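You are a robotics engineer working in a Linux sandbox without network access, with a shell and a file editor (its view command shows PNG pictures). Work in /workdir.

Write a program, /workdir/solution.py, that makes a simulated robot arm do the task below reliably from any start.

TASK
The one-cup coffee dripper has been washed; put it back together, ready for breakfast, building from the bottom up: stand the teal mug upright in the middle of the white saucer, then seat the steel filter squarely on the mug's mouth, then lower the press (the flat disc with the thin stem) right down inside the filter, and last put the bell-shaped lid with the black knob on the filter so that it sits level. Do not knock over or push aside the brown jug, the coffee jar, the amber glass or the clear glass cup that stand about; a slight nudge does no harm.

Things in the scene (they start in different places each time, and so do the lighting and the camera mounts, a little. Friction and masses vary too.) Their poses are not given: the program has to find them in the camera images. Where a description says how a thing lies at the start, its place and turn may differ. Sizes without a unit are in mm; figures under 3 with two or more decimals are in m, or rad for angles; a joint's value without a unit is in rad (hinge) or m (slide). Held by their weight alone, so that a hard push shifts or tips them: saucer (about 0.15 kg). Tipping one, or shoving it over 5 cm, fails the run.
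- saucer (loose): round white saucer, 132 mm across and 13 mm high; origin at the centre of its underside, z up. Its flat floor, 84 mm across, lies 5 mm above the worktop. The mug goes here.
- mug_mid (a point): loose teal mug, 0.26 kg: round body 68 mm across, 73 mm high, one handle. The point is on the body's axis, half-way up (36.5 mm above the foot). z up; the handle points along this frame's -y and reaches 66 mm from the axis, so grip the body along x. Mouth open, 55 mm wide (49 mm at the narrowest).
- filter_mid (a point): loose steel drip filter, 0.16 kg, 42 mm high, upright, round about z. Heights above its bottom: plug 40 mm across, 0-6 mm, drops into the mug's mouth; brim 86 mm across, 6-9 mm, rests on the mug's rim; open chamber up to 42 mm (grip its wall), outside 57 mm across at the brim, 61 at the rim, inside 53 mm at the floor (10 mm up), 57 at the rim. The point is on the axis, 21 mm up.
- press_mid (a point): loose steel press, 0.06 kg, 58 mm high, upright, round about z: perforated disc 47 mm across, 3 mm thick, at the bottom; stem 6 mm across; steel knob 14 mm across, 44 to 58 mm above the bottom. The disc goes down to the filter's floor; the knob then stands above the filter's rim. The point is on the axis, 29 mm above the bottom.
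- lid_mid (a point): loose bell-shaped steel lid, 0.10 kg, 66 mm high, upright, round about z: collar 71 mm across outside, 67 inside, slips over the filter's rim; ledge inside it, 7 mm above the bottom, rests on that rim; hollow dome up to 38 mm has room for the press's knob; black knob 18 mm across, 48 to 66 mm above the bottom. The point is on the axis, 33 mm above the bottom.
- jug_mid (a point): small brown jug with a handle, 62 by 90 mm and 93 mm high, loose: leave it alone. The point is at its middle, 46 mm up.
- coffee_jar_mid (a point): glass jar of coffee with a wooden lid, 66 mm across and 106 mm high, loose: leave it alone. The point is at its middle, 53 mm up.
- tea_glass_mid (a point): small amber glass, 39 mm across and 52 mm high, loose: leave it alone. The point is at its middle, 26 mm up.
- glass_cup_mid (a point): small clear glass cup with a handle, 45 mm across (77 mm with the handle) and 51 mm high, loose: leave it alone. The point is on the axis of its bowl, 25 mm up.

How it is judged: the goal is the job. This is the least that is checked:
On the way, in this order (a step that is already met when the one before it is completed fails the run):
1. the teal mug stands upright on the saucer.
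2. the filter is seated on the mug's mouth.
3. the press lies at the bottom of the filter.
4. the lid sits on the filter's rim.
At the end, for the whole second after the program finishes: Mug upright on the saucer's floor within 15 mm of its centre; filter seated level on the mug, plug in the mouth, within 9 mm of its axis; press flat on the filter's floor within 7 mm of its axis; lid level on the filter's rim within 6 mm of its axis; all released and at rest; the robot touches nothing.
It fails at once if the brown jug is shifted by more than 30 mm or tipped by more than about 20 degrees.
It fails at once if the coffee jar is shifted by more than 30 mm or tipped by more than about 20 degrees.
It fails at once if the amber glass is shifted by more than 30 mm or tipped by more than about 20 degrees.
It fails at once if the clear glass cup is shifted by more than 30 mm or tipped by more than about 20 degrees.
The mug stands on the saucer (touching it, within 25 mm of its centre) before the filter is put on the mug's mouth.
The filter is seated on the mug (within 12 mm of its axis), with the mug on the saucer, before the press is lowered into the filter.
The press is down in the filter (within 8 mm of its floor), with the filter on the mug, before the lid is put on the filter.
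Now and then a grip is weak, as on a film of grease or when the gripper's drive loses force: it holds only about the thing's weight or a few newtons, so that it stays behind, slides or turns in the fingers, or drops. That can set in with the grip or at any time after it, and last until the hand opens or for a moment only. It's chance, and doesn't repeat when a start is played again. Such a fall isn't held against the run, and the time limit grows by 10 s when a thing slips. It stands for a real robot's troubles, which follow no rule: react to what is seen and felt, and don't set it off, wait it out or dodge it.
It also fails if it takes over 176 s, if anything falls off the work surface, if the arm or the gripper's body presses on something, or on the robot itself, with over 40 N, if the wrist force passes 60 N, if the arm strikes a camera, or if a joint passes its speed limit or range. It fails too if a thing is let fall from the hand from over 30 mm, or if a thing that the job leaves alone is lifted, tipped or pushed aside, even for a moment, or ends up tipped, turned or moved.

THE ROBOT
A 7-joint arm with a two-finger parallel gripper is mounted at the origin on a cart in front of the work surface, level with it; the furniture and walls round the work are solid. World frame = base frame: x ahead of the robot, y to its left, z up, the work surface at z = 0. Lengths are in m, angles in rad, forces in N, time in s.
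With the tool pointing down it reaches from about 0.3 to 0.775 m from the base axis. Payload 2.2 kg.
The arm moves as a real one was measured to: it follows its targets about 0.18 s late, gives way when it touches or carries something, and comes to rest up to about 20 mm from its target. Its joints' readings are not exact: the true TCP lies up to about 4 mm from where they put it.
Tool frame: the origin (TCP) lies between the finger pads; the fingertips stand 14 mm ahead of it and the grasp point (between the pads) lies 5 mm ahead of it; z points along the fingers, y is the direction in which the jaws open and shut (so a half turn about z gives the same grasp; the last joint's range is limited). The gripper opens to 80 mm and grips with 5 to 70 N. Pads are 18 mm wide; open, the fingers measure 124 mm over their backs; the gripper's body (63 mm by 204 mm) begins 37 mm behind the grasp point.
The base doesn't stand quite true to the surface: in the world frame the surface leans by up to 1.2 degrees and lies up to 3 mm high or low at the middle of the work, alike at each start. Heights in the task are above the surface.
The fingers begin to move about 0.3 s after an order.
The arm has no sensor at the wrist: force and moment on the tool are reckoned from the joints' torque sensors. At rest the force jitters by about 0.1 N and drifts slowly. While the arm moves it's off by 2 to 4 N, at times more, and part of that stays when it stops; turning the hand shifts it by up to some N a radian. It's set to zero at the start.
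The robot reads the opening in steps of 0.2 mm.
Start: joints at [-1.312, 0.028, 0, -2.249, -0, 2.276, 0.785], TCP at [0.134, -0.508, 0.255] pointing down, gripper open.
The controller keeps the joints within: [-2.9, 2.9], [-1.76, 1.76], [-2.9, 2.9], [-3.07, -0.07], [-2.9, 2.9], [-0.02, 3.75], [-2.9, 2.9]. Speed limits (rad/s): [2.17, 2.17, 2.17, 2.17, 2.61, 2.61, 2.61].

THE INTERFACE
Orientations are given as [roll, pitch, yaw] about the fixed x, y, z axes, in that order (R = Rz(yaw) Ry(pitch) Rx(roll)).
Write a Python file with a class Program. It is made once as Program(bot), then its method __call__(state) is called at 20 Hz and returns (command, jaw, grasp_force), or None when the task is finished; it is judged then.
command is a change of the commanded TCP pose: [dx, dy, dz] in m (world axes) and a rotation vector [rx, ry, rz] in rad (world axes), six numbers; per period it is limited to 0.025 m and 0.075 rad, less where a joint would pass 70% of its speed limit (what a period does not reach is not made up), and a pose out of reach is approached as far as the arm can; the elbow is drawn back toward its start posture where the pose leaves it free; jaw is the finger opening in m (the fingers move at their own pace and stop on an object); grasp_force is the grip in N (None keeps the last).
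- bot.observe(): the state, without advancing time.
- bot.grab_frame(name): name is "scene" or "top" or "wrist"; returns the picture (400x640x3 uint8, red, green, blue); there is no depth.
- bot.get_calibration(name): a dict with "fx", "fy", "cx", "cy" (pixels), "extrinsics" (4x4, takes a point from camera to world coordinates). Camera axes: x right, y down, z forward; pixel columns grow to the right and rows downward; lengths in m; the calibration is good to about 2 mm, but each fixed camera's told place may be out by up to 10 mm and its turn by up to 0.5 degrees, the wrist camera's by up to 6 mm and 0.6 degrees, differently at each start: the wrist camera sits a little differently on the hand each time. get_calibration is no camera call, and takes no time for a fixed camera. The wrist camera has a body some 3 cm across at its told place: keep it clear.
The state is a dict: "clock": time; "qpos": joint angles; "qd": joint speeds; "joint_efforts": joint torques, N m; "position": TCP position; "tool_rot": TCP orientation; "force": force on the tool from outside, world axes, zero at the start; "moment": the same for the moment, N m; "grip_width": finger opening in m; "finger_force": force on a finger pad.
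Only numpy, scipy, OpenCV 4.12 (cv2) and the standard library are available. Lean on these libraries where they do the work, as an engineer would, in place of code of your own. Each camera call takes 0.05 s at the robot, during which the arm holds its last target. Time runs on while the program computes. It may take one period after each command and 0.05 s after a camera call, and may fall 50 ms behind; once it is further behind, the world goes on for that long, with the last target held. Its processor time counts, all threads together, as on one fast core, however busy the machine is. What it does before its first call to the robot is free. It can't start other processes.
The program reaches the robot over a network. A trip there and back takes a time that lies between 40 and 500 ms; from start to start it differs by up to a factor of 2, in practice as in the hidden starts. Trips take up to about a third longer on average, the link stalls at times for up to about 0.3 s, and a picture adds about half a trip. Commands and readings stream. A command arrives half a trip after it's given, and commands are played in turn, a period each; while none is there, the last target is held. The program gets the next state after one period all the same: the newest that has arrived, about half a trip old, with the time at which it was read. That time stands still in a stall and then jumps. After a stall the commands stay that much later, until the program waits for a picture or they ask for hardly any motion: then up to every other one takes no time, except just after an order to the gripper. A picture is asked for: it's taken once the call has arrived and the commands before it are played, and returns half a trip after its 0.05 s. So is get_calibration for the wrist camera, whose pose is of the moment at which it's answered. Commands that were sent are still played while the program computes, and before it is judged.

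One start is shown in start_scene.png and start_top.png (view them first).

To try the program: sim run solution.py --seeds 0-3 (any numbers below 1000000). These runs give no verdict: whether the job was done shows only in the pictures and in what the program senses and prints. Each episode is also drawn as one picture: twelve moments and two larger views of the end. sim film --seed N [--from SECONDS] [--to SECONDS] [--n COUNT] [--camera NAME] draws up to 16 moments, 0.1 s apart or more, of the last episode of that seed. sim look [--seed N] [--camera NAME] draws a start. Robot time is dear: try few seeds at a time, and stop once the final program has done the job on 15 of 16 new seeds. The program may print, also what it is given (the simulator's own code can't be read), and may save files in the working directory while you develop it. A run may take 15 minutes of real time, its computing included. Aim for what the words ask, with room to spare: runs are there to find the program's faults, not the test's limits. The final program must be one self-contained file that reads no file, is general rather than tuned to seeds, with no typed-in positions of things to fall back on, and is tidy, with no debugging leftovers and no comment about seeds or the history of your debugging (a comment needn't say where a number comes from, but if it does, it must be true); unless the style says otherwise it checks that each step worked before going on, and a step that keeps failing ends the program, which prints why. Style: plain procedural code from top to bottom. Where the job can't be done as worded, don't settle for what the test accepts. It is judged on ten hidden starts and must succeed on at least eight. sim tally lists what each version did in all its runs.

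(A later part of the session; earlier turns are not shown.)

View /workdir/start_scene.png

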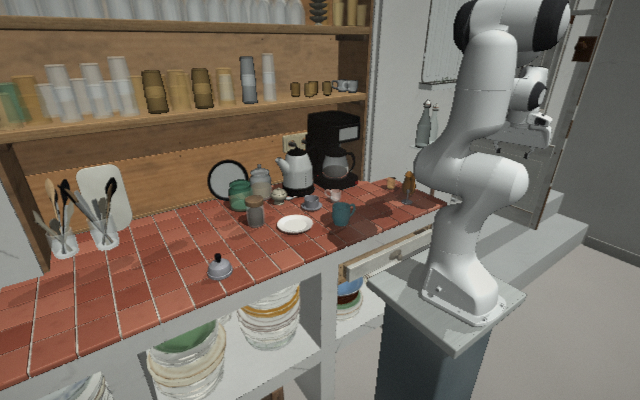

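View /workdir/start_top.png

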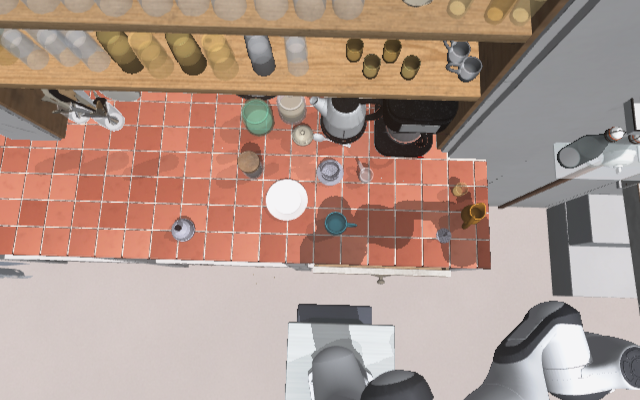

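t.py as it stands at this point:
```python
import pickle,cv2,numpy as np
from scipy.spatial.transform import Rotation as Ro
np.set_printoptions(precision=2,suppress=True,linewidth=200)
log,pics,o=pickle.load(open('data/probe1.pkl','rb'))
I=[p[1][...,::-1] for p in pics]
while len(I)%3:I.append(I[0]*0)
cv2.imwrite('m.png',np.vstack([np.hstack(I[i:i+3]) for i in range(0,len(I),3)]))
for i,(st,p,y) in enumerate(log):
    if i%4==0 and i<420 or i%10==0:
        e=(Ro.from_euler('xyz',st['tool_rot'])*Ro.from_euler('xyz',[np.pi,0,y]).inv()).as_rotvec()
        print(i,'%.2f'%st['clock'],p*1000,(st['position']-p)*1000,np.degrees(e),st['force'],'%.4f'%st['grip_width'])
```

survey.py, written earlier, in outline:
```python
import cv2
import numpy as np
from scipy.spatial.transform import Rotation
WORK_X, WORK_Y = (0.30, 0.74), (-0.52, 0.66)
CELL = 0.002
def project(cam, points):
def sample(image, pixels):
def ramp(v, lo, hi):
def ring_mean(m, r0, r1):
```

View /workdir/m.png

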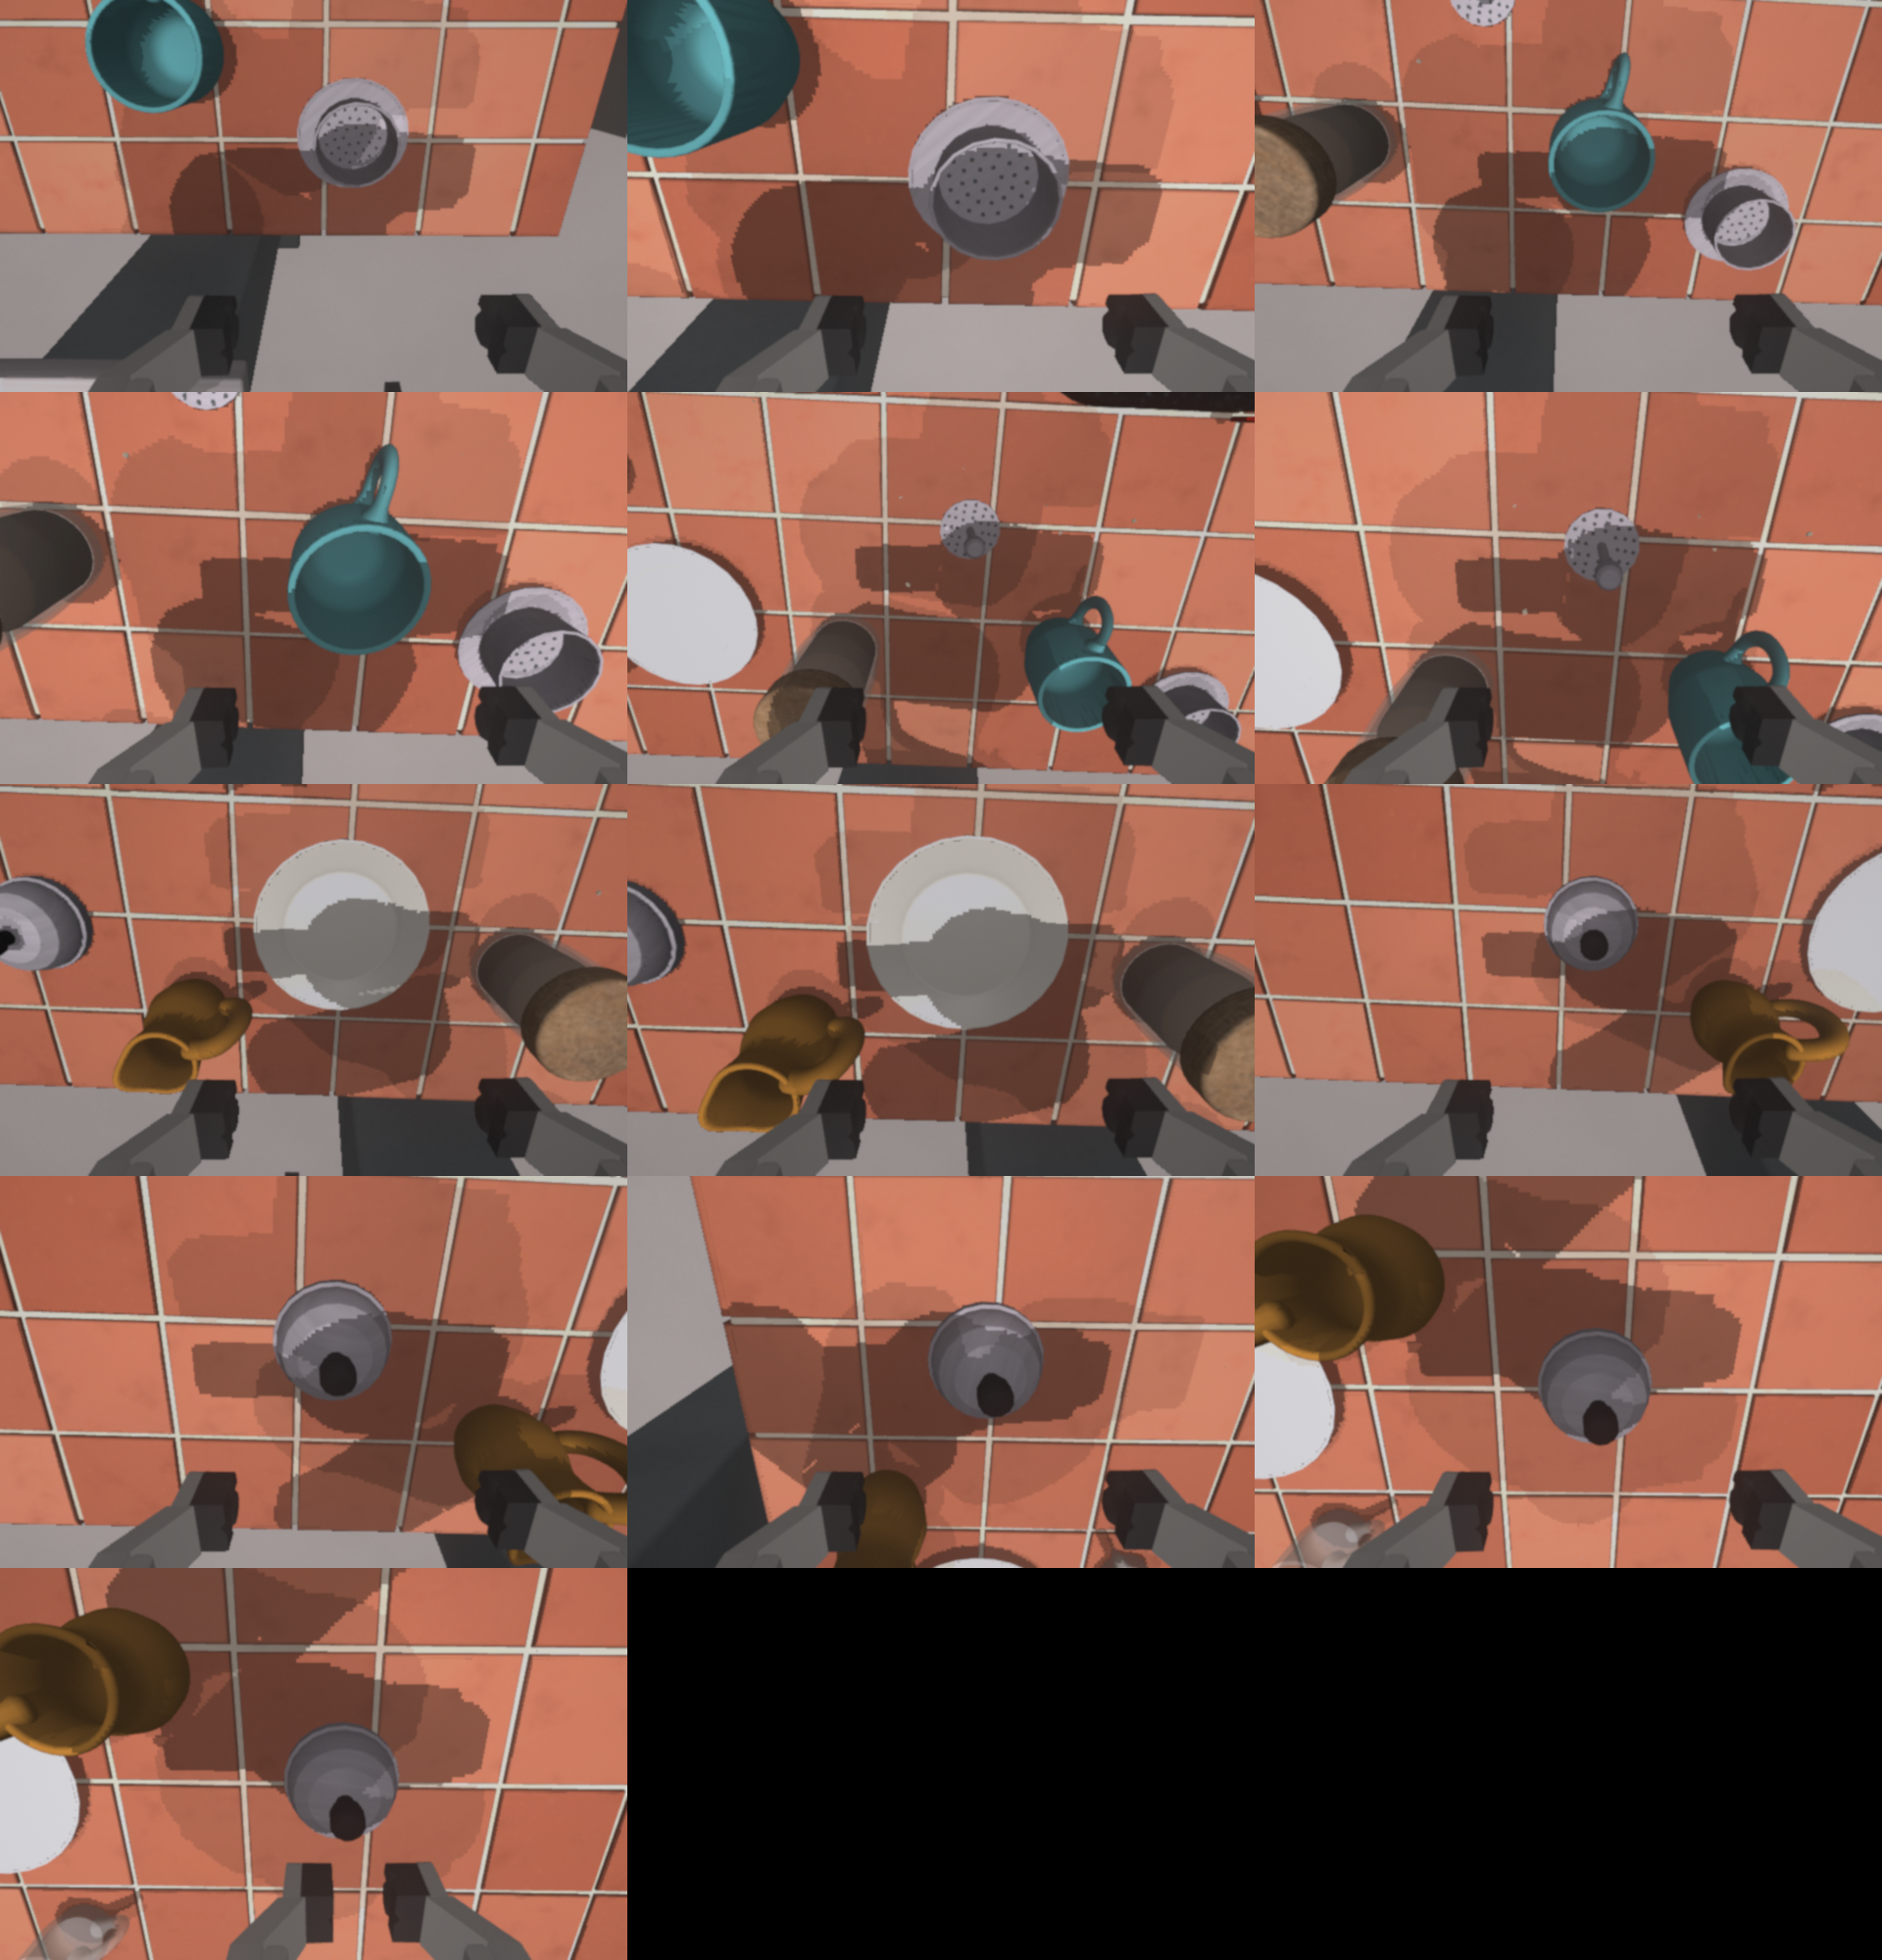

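```bash
cd /workdir; cat > t.py <<'E'
import pickle,cv2,numpy as np
log,pics,o=pickle.load(open('data/probe1.pkl','rb'))
Z=lambda i,x,y,w=160,h=160,s=4:cv2.resize(pics[i][1][y:y+h,x:x+w,::-1],None,fx=s,fy=s,interpolation=cv2.INTER_CUBIC)
G=lambda im:(255*(im/255)**.6).astype('u1')
cv2.imwrite('m.png',np.vstack([np.hstack([G(Z(9,160,280,120,120,8)),G(Z(9,460,280,120,120,8))]),np.hstack([Z(1,280,80,192,192,3)[:576],Z(3,270,80,192,192,3),Z(9,244,80,256,192,3)]),np.hstack([Z(6,0,70,160,160),Z(1,10,10),Z(5,400,235)])]))
E
python3 t.py
```

View /workdir/m.png

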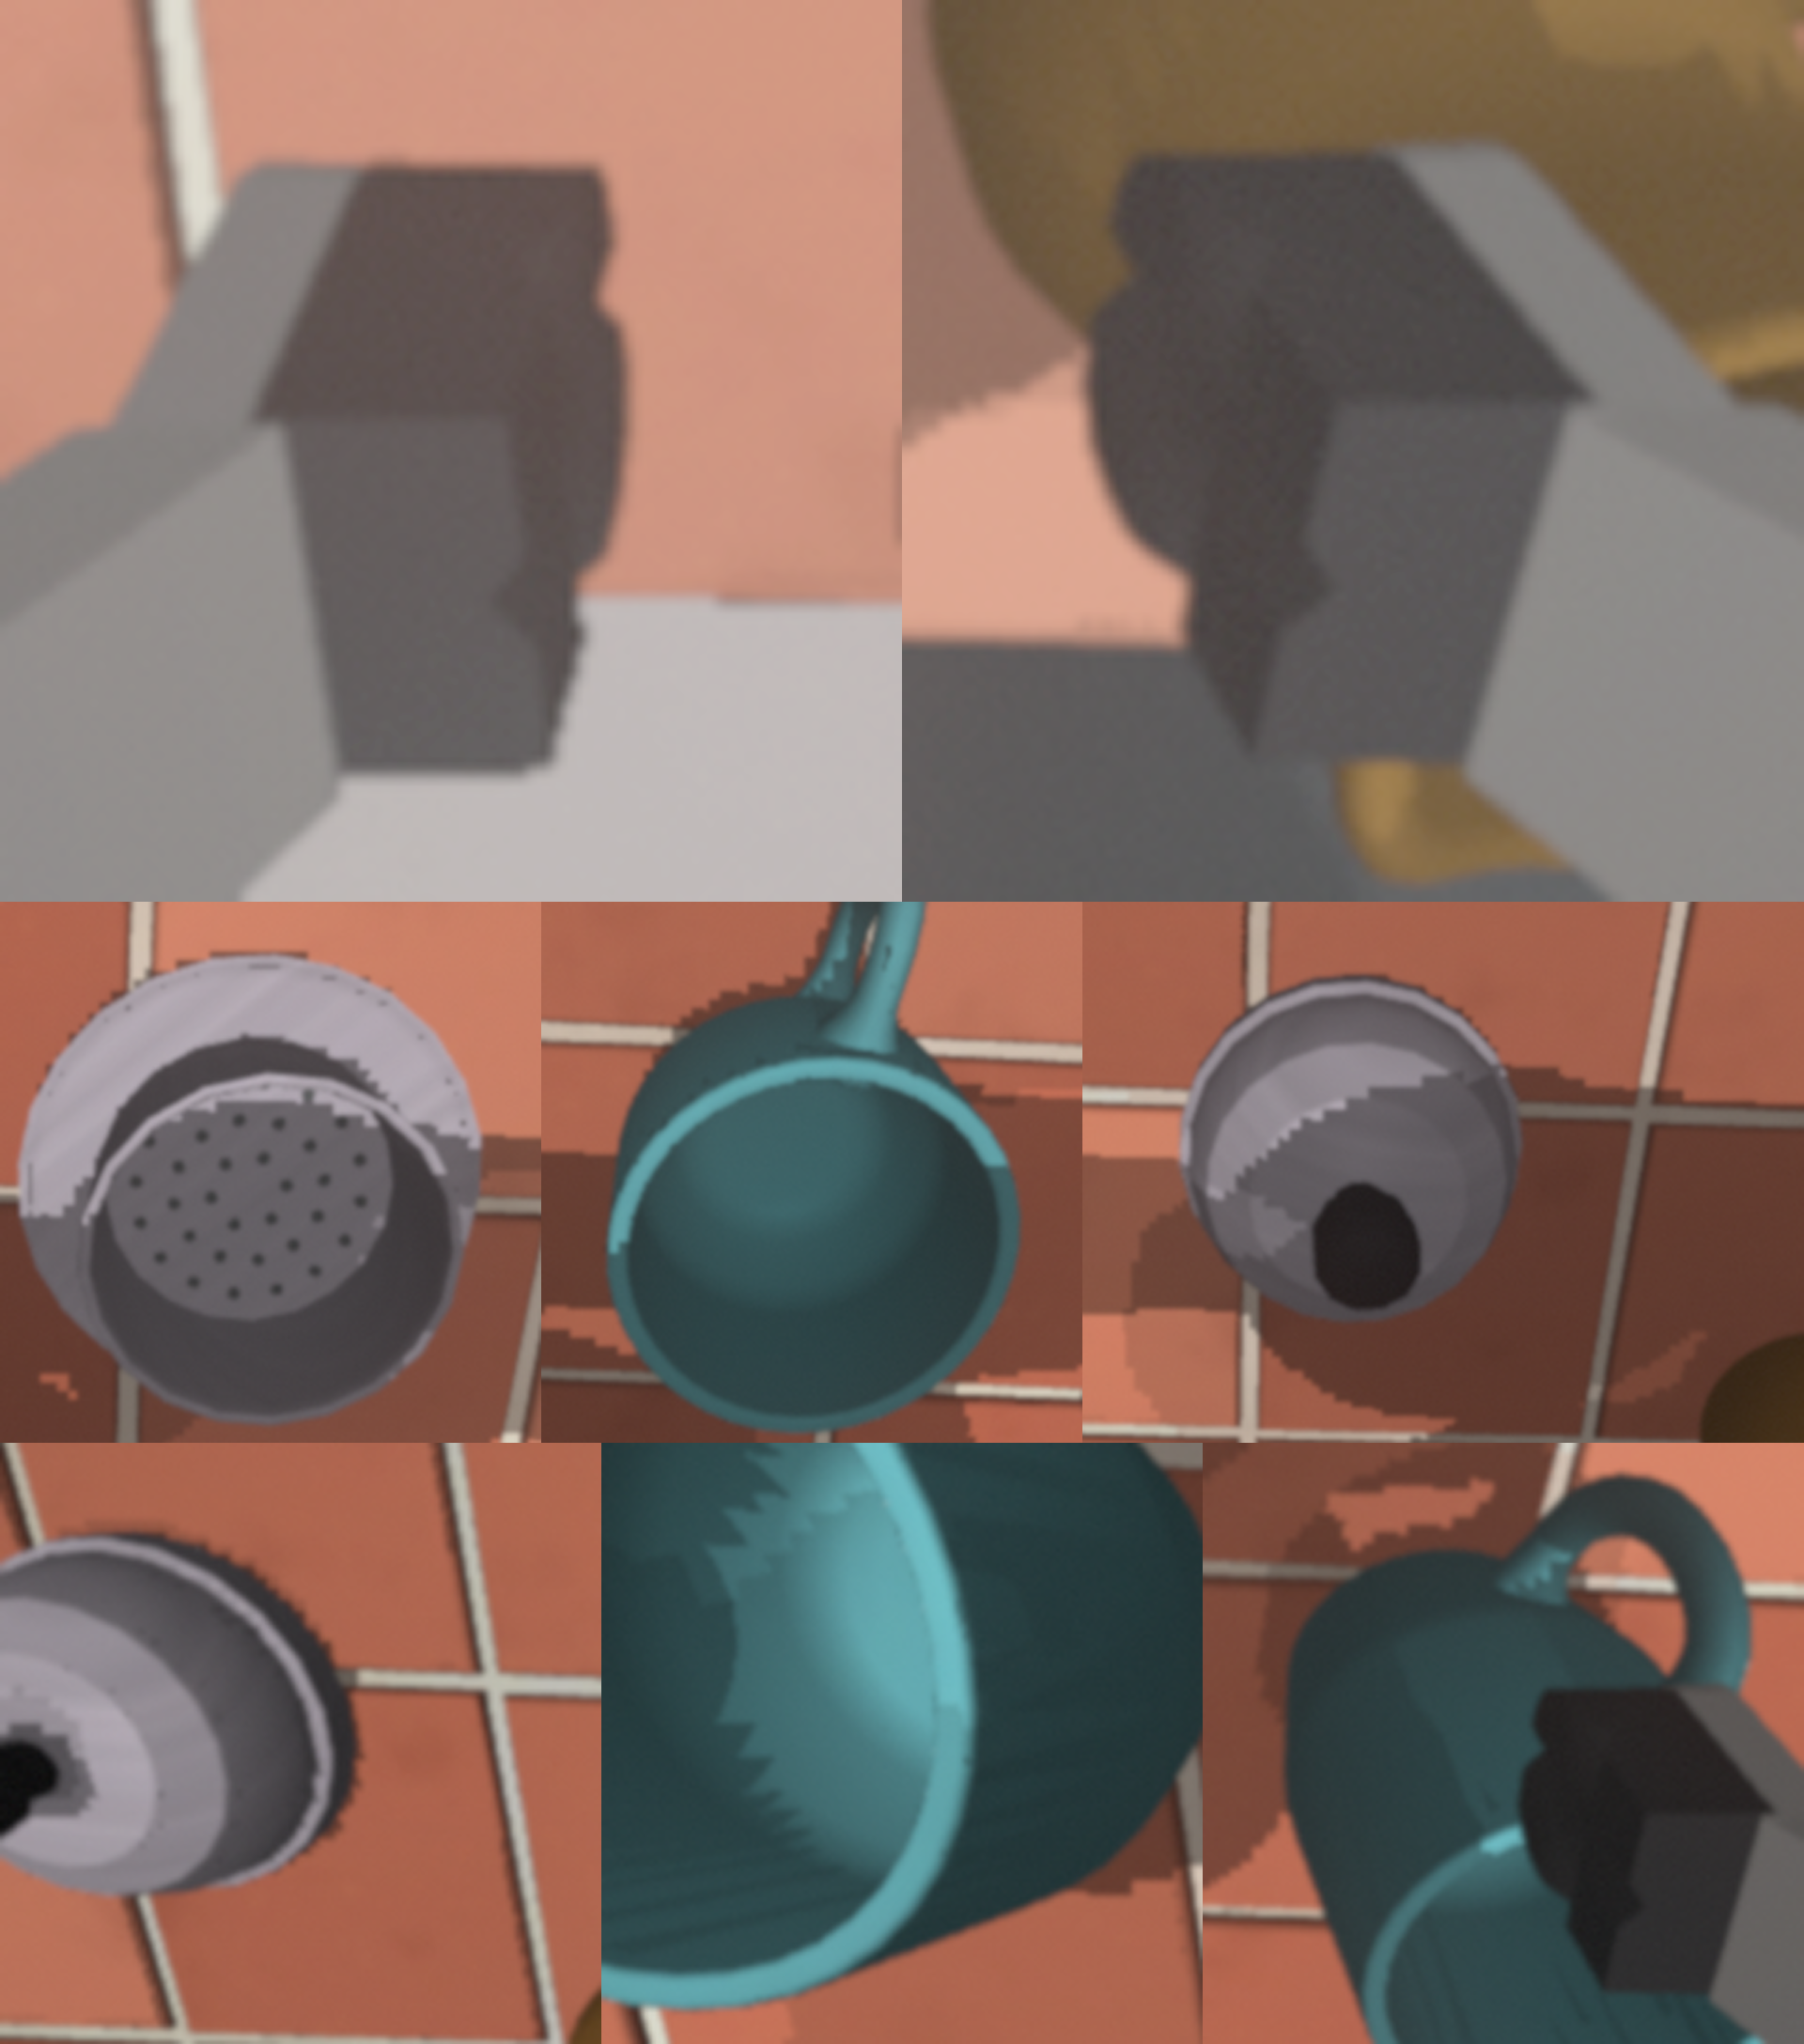

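```bash
cd /workdir; cat > fit.py <<'E'
from survey import *
from scipy.optimize import least_squares
cv2.setNumThreads(1)
# radius, height, brightness step inwards, outline?
SHAPES = {
 "saucer": [(66, 13, 0, 1)],
 "mug": [(31, 73, 1, 1), (27.5, 73, -1, 0)],
 "filter": [(43, 6, -1, 1), (43, 9, 0, 1), (28.5, 9, -1, 0), (30.5, 42, 1, 1), (28.5, 42, -1, 0)],
 "press": [(23.5, 0, 0, 1), (23.5, 3, 0, 1), (7, 53, 0, 0)],
 "lid": [(35.5, 0, -1, 1), (35.5, 9, 0, 1), (29, 27, 0, 0), (9, 60, 0, 0)],
}
def cues(image):
    rgb = cv2.GaussianBlur(image.astype(np.float32), (0, 0), 0.6) + 6
    return np.dstack([np.log(rgb.mean(2)), np.log(rgb[..., 1] / rgb[..., 0])])

def model_edges(name, foot, cam, axes=np.eye(3)):
    turn = np.linspace(0, 2 * np.pi, 60, endpoint=False)
    radial = np.c_[np.cos(turn), np.sin(turn), 0 * turn]
    eye = (cam["extrinsics"][:3, 3] - foot) @ axes * 1000
    rows = []
    for r, z, step, outline in SHAPES[name]:
        pts = r * radial + (0, 0, z)
        seen, free = np.ones(len(pts), bool), np.ones(len(pts), bool)
        for r2, z2, _, _ in SHAPES[name]:
            if z2 != z:
                covered = np.hypot(*(pts + (eye - pts) * (z2 - z) / (eye[2] - z))[:, :2].T) < r2
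                free &= ~covered
                seen &= ~(covered & (z2 > z))
        w = np.c_[np.full(len(pts), step), free * outline]
        rows.append(np.c_[pts @ axes.T / 1000, radial @ axes.T, w][seen & w.any(1)])
    rows = np.vstack(rows)
    pts, out, w = rows[:, :3], rows[:, 3:6], rows[:, 6:]
    px = project(cam, foot + pts)
    along = project(cam, foot + pts + 1e-4 * np.cross(axes[:, 2], out)) - px
    normal = along[:, ::-1] * (-1, 1) / np.linalg.norm(along, axis=1)[:, None]
    inside = (px > 3).all(1) & (px < (636, 396)).all(1)
    return pts[inside], normal[inside], w[inside]

def edge_strength(cue, px, normal, w, half):
    step = sample(cue, px - half * normal) - sample(cue, px + half * normal)
    return np.maximum(step * w, 0) @ np.array([1, 1.5], np.float32)

def snap(cue, px, normal, w, reach):
    ts = np.arange(-reach, reach + .01, .25)
    s = edge_strength(cue, px + ts[:, None, None] * normal, normal, w, 0.75)
    best = s.argmax(0)
    good = (s.max(0) > 0.06) & (best > 0) & (best < len(ts) - 1)
    return px + ts[best, None] * normal, good

def fit(name, cue, cam, foot, reach=0.02, dzs=(-.006, 0, .006), axes=np.eye(3)):
    pts, normal, w = model_edges(name, foot, cam, axes)
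    g = np.arange(-reach, reach + 1e-6, 0.001)
    cands = foot + np.stack(np.meshgrid(g, g, dzs), -1).reshape(-1, 3)
    s = edge_strength(cue, project(cam, cands[:, None] + pts[::2]), normal[::2], w[::2], 1.5)
    foot = cands[np.minimum(s, 0.3).mean(1).argmax()]
    for rng in (4, 3, 2, 2):
        pts, normal, w = model_edges(name, foot, cam, axes)
        hit, good = snap(cue, project(cam, foot + pts), normal, w, rng)
        res = lambda f: ((project(cam, f + pts) - hit) * normal).sum(1)[good]
        sol = least_squares(res, foot, loss="cauchy", f_scale=0.5, x_scale=1e-3)
        foot = sol.x
    return foot, (np.abs(sol.fun) < 1).sum() / len(pts), (pts, hit, good, sol.fun)

def draw(im, cam, foot, dbg, s=3, n=110):
    pts, hit, good, r = dbg
    v = cv2.resize(im[..., ::-1], None, fx=s, fy=s, interpolation=cv2.INTER_CUBIC)
    px = project(cam, foot + pts)
    for p, g in zip(px, good): cv2.circle(v, tuple(((p + .5) * s).astype(int)), 1, (0, 255, 0) if g else (0, 0, 255), -1)
    c = np.clip(px.mean(0).astype(int), n, (640 - n, 400 - n)) * s
    return v[c[1] - n * s:c[1] + n * s, c[0] - n * s:c[0] + n * s]
E
cat > t.py <<'E'
import pickle,time
from fit import *
np.set_printoptions(precision=2,suppress=True,linewidth=200)
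log,pics,o=pickle.load(open('data/probe1.pkl','rb'))
V=[]
for n,im,cam,st in pics:
    t=time.process_time()
    f,q,d=fit(n,cues(im),cam,np.r_[o[n][0],0])
    T=np.eye(4);T[:3,:3]=Rotation.from_euler('xyz',st['tool_rot']).as_matrix();T[:3,3]=st['position']
    print(n,o[n][0],f*1000,'%.2f %.2f'%(q,np.median(abs(d[3]))),'%.3f'%(time.process_time()-t),(np.linalg.inv(T)@cam['extrinsics'])[:3,3]*1000)
    V.append(draw(im,cam,f,d,3,100))
cv2.imwrite('m.png',np.vstack([np.hstack([V[i] for i in r]) for r in ((0,1,2),(3,5,7),(8,9,11))]))
E
python3 t.py
```

View /workdir/m.png

```text
filter [ 0.41 -0.26] [ 419.37 -272.49   -9.18] 0.71 0.29 0.448 [ 83.07 -13.6  -78.94]
filter [ 0.41 -0.26] [ 421.17 -269.93   -8.69] 0.82 0.26 0.200 [ 83.07 -13.6  -78.94]
mug [ 0.47 -0.14] [ 486.37 -147.68    4.07] 0.76 0.54 0.123 [ 83.07 -13.6  -78.94]
mug [ 0.47 -0.14] [ 485.82 -146.23   -0.75] 0.66 0.53 0.144 [ 83.07 -13.6  -78.94]
press [ 0.57 -0.06] [582.36 -66.71  -6.4 ] 0.90 0.22 0.080 [ 83.07 -13.6  -78.94]
press [ 0.57 -0.06] [582.25 -65.07  -6.51] 0.87 0.23 0.077 [ 83.07 -13.6  -78.94]
saucer [0.49 0.18] [500.47 173.59  -4.92] 1.00 0.23 0.079 [ 83.07 -13.6  -78.94]
saucer [0.49 0.18] [500.08 174.81  -4.96] 0.97 0.22 0.076 [ 83.07 -13.6  -78.94]
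lid [0.49 0.41] [498.55 403.07  -1.36] 0.94 0.23 0.074 [ 83.07 -13.59 -78.93]
lid [0.49 0.41] [497.45 404.07  -1.37] 0.96 0.28 0.083 [ 83.07 -13.6  -78.94]
lid [0.49 0.41] [497.41 404.55  -1.87] 0.98 0.27 0.071 [ 83.07 -13.6  -78.94]
lid [0.49 0.41] [497.06 404.99  -2.35] 1.00 0.23 0.080 [ 83.07 -13.6  -78.94]
lid [0.49 0.41] [497.26 405.    -1.54] 0.95 0.22 0.074 [ 83.07 -13.6  -78.94]
```

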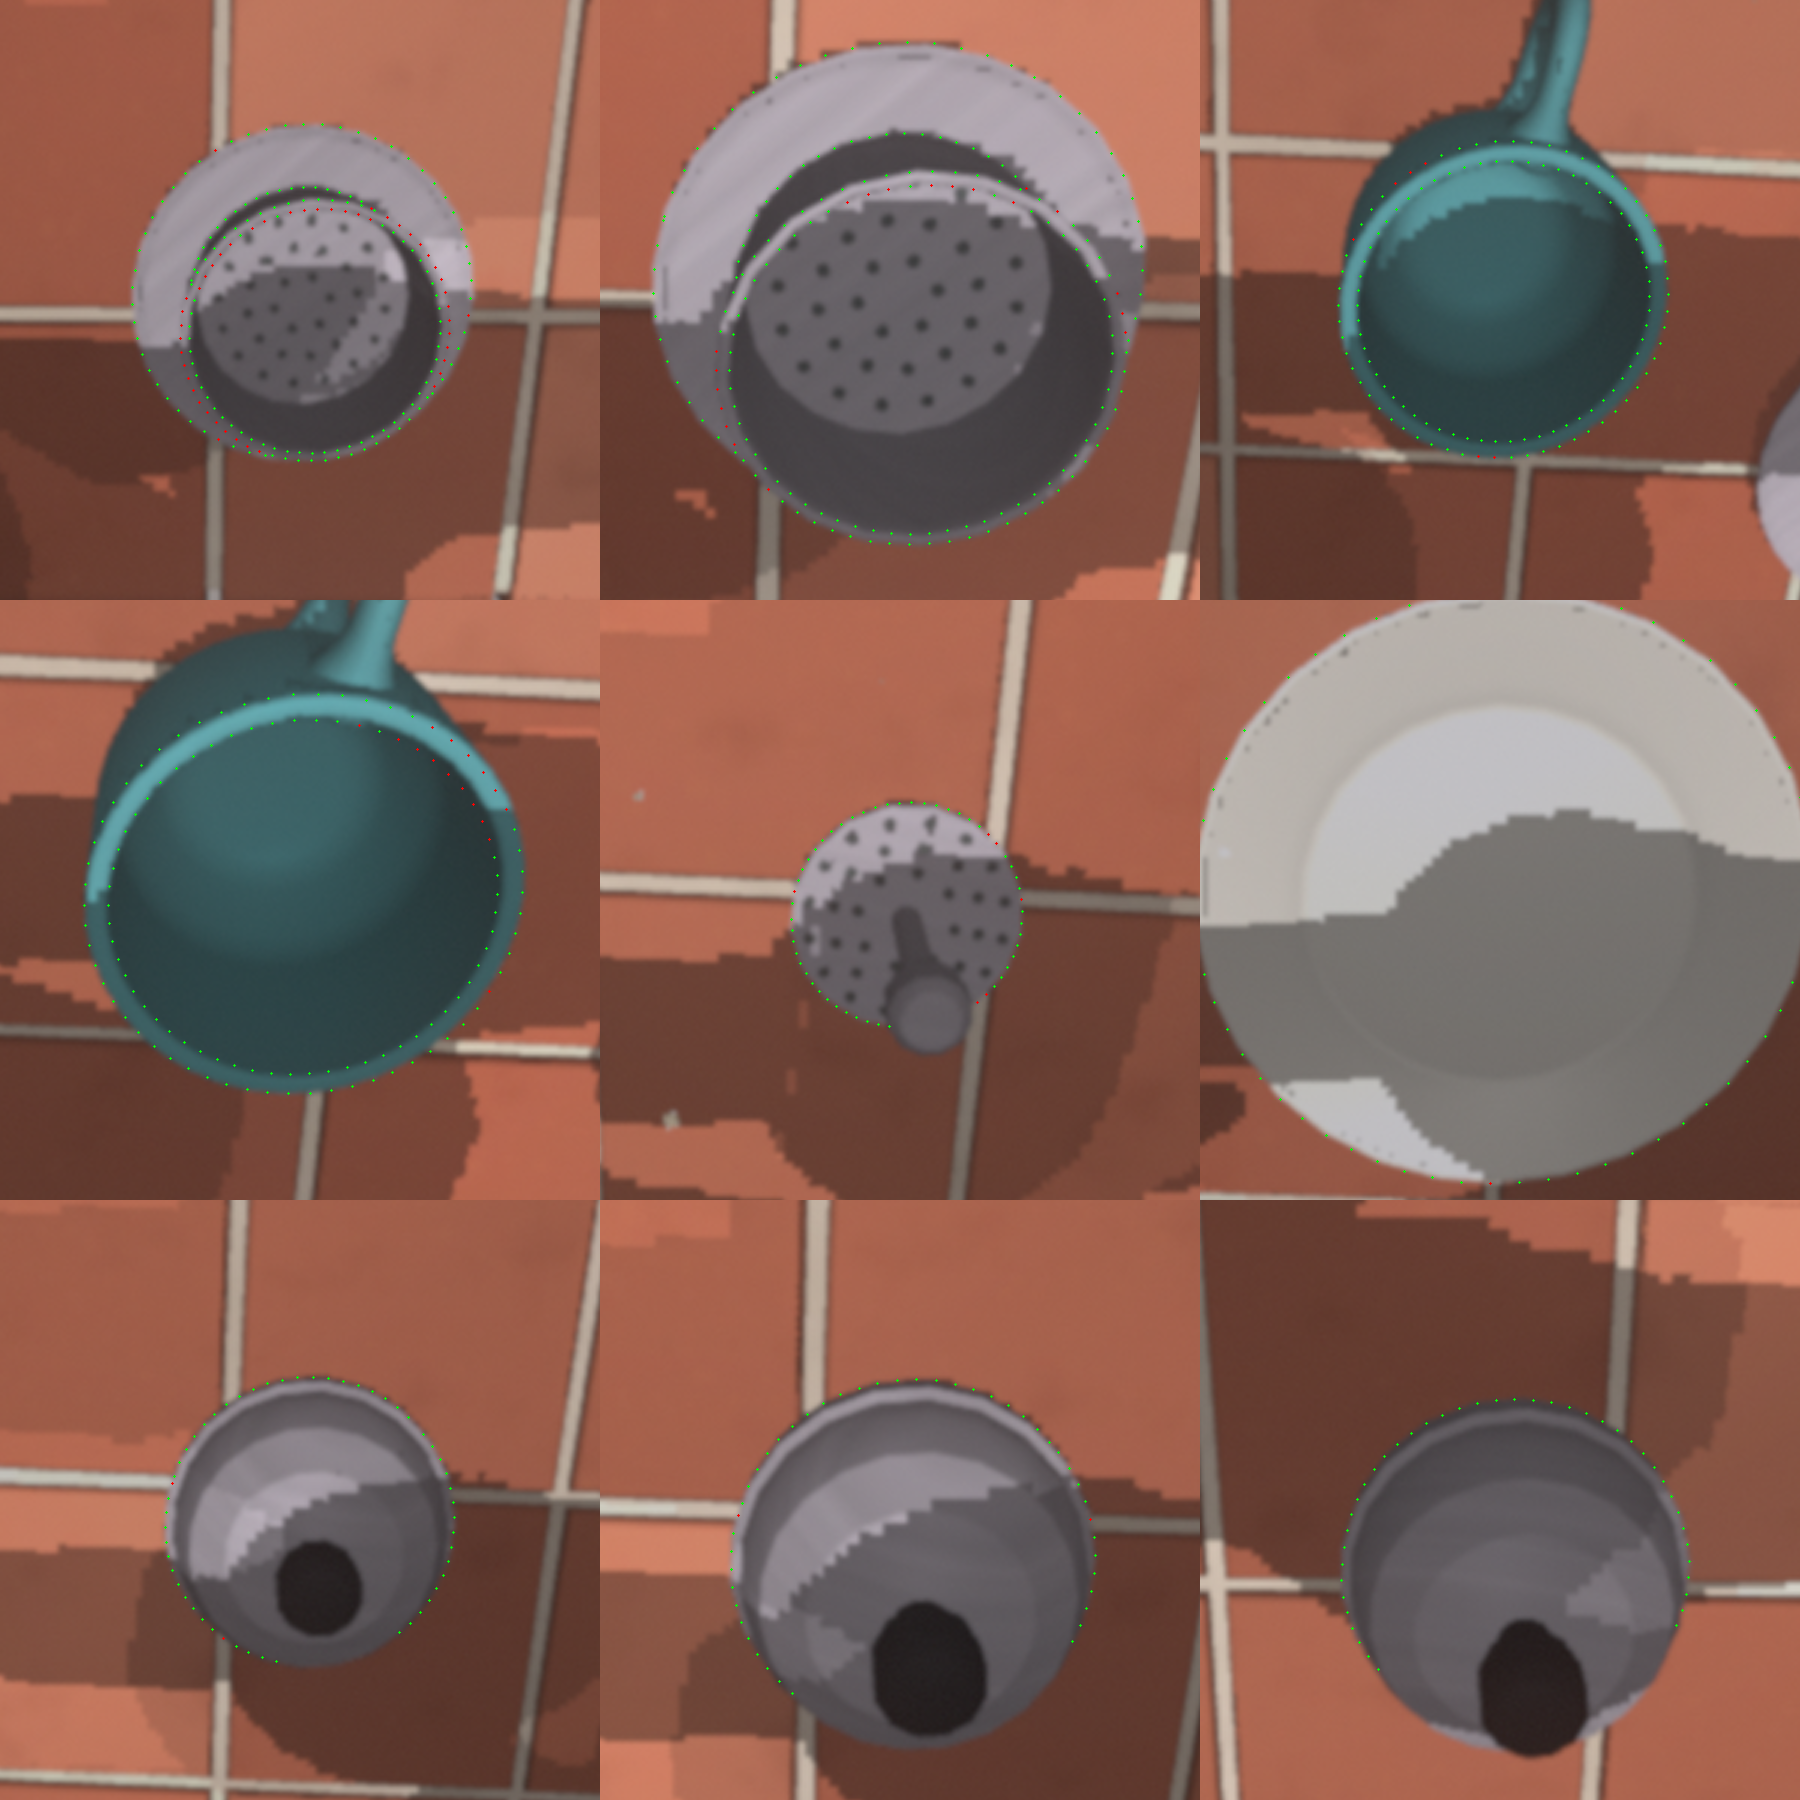

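```bash
cd /workdir; cat > t.py <<'E'
import pickle,time
from fit import *
np.set_printoptions(precision=2,suppress=True,linewidth=200)
log,pics,o=pickle.load(open('data/probe1.pkl','rb'))
n,im,cam,st=pics[11]
T=np.eye(4);T[:3,:3]=Rotation.from_euler('xyz',st['tool_rot']).as_matrix();T[:3,3]=st['position']
M=np.linalg.inv(T)@cam['extrinsics']
def camof(x):
    m=M.copy();m[:3,:3]=M[:3,:3]@Rotation.from_rotvec(x[3:6]).as_matrix();m[:3,3]+=x[:3];return dict(cam,extrinsics=m)
def bp(px,z=None,x=None):
    d=M[:3,:3]@[(px[0]-cam['cx'])/cam['fx'],(px[1]-cam['cy'])/cam['fy'],1]
    t=(z-M[2,3])/d[2] if z is not None else (x-M[0,3])/d[0]
    return M[:3,3]+t*d
print([bp(p,x=.009)*1000 for p in((208,301.5),(239.5,302),(193.5,335.5),(526,300),(552,333),(491,300.5))],bp((205,383),x=-.009)*1000)
A=bp((208,301.5),x=.009);B=bp((193.5,335.5),x=.009);B2=bp((198,336),x=.009);C=bp((205,383),x=-.009)
for p in (A,B,B2,C):p[1]=-p[1]-.04
def edges(g,w):
    A=g[:3];B=g[3:6];B2=g[6:9];C=g[9:12];I=A.copy();I[1]=.001
    P=[];D=[]
    u=np.linspace(.15,.85,10)[:,None]
    for s in(-1,1):
        for a,b in((I,A),(A,B),(B2,C)):
            a=(a+[0,w/2,0])*[1,s,1];b=(b+[0,w/2,0])*[1,s,1]
            P.append(a+(b-a)*u);D.append(np.tile((b-a)*s,(10,1)))
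    return np.vstack(P),np.vstack(D)
g0=np.r_[A,B,B2,C];z=np.r_[np.zeros(6),g0]
for it,rng in enumerate((10,6,3,2,2)):
    obs=[]
    for i in(9,10,11,12):
        w=pics[i][3]['grip_width'];P,D=edges(z[6:],w);c=camof(z)
        px=project(c,P);al=project(c,P+D*.01)-px;nn=al[:,::-1]*(1,-1)/np.linalg.norm(al,axis=1)[:,None]
        hit,good=snap(cues(pics[i][1]),px,nn,np.tile([-1.,0],(len(px),1)),rng);obs.append((w,hit,nn,good))
    def res(z):
        r=[((project(camof(z),edges(z[6:],w)[0])-hit)*nn).sum(1)[good] for w,hit,nn,good in obs]
        return np.r_[np.concatenate(r),z[0]*1e5,z[2]*1e5,z[3:5]*1e4,(z[6:]-g0)*30]
    sol=least_squares(res,z,loss='cauchy',f_scale=.5,x_scale=1e-3);z=sol.x
    print(z*1000,[ob[3].sum() for ob in obs],np.median(abs(sol.fun)))
V=[]
for i in(9,12):
    v=cv2.resize(pics[i][1][...,::-1],None,fx=4,fy=4,interpolation=cv2.INTER_CUBIC)
    for p in project(camof(z),edges(z[6:],pics[i][3]['grip_width'])[0]):cv2.circle(v,tuple(((p+.5)*4).astype(int)),1,(0,255,0),-1)
    V.append(v[1100:,600:2400])
cv2.imwrite('m.png',np.vstack(V))
E
python3 t.py
```

View /workdir/m.png

```text
[array([  9.  , -48.59,  14.99]), array([  9.  , -38.76,  14.75]), array([  9.  , -48.49,   0.52]), array([ 9.  , 50.56, 15.75]), array([ 9.  , 50.43,  1.48]), array([ 9.  , 39.51, 15.5 ])] [ -9.   -47.52   0.73]
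[-0.   -0.31  0.    0.    0.    5.06  9.47  9.05 14.54  9.63  8.98  0.2   7.64  7.8  -0.1  -8.18  7.67 -0.34] [np.int64(60), np.int64(60), np.int64(60), np.int64(60)] 0.059645742579505126
[-0.   -0.31  0.    0.    0.    5.19  9.5   9.03 14.5   9.62  8.98  0.16  9.17  7.76 -0.13 -8.68  7.67 -0.34] [np.int64(60), np.int64(60), np.int64(60), np.int64(60)] 0.04505540137033294
[-0.   -0.32  0.    0.    0.    5.16  9.43  9.06 14.6   9.69  8.97  0.3   8.88  7.74 -0.21 -9.06  7.7  -0.22] [np.int64(60), np.int64(60), np.int64(60), np.int64(60)] 0.027071853349377173
[-0.   -0.32  0.    0.    0.    5.13  9.64  8.99 14.32  9.55  9.01  0.5   9.08  7.73 -0.12 -9.17  7.7  -0.27] [np.int64(60), np.int64(60), np.int64(60), np.int64(60)] 0.04956467535581373
[-0.   -0.31  0.    0.    0.    5.13  9.56  9.02 14.43  9.6   8.98  0.76  9.05  7.72 -0.22 -8.96  7.7  -0.28] [np.int64(60), np.int64(60), np.int64(60), np.int64(60)] 0.04492198801251501
```

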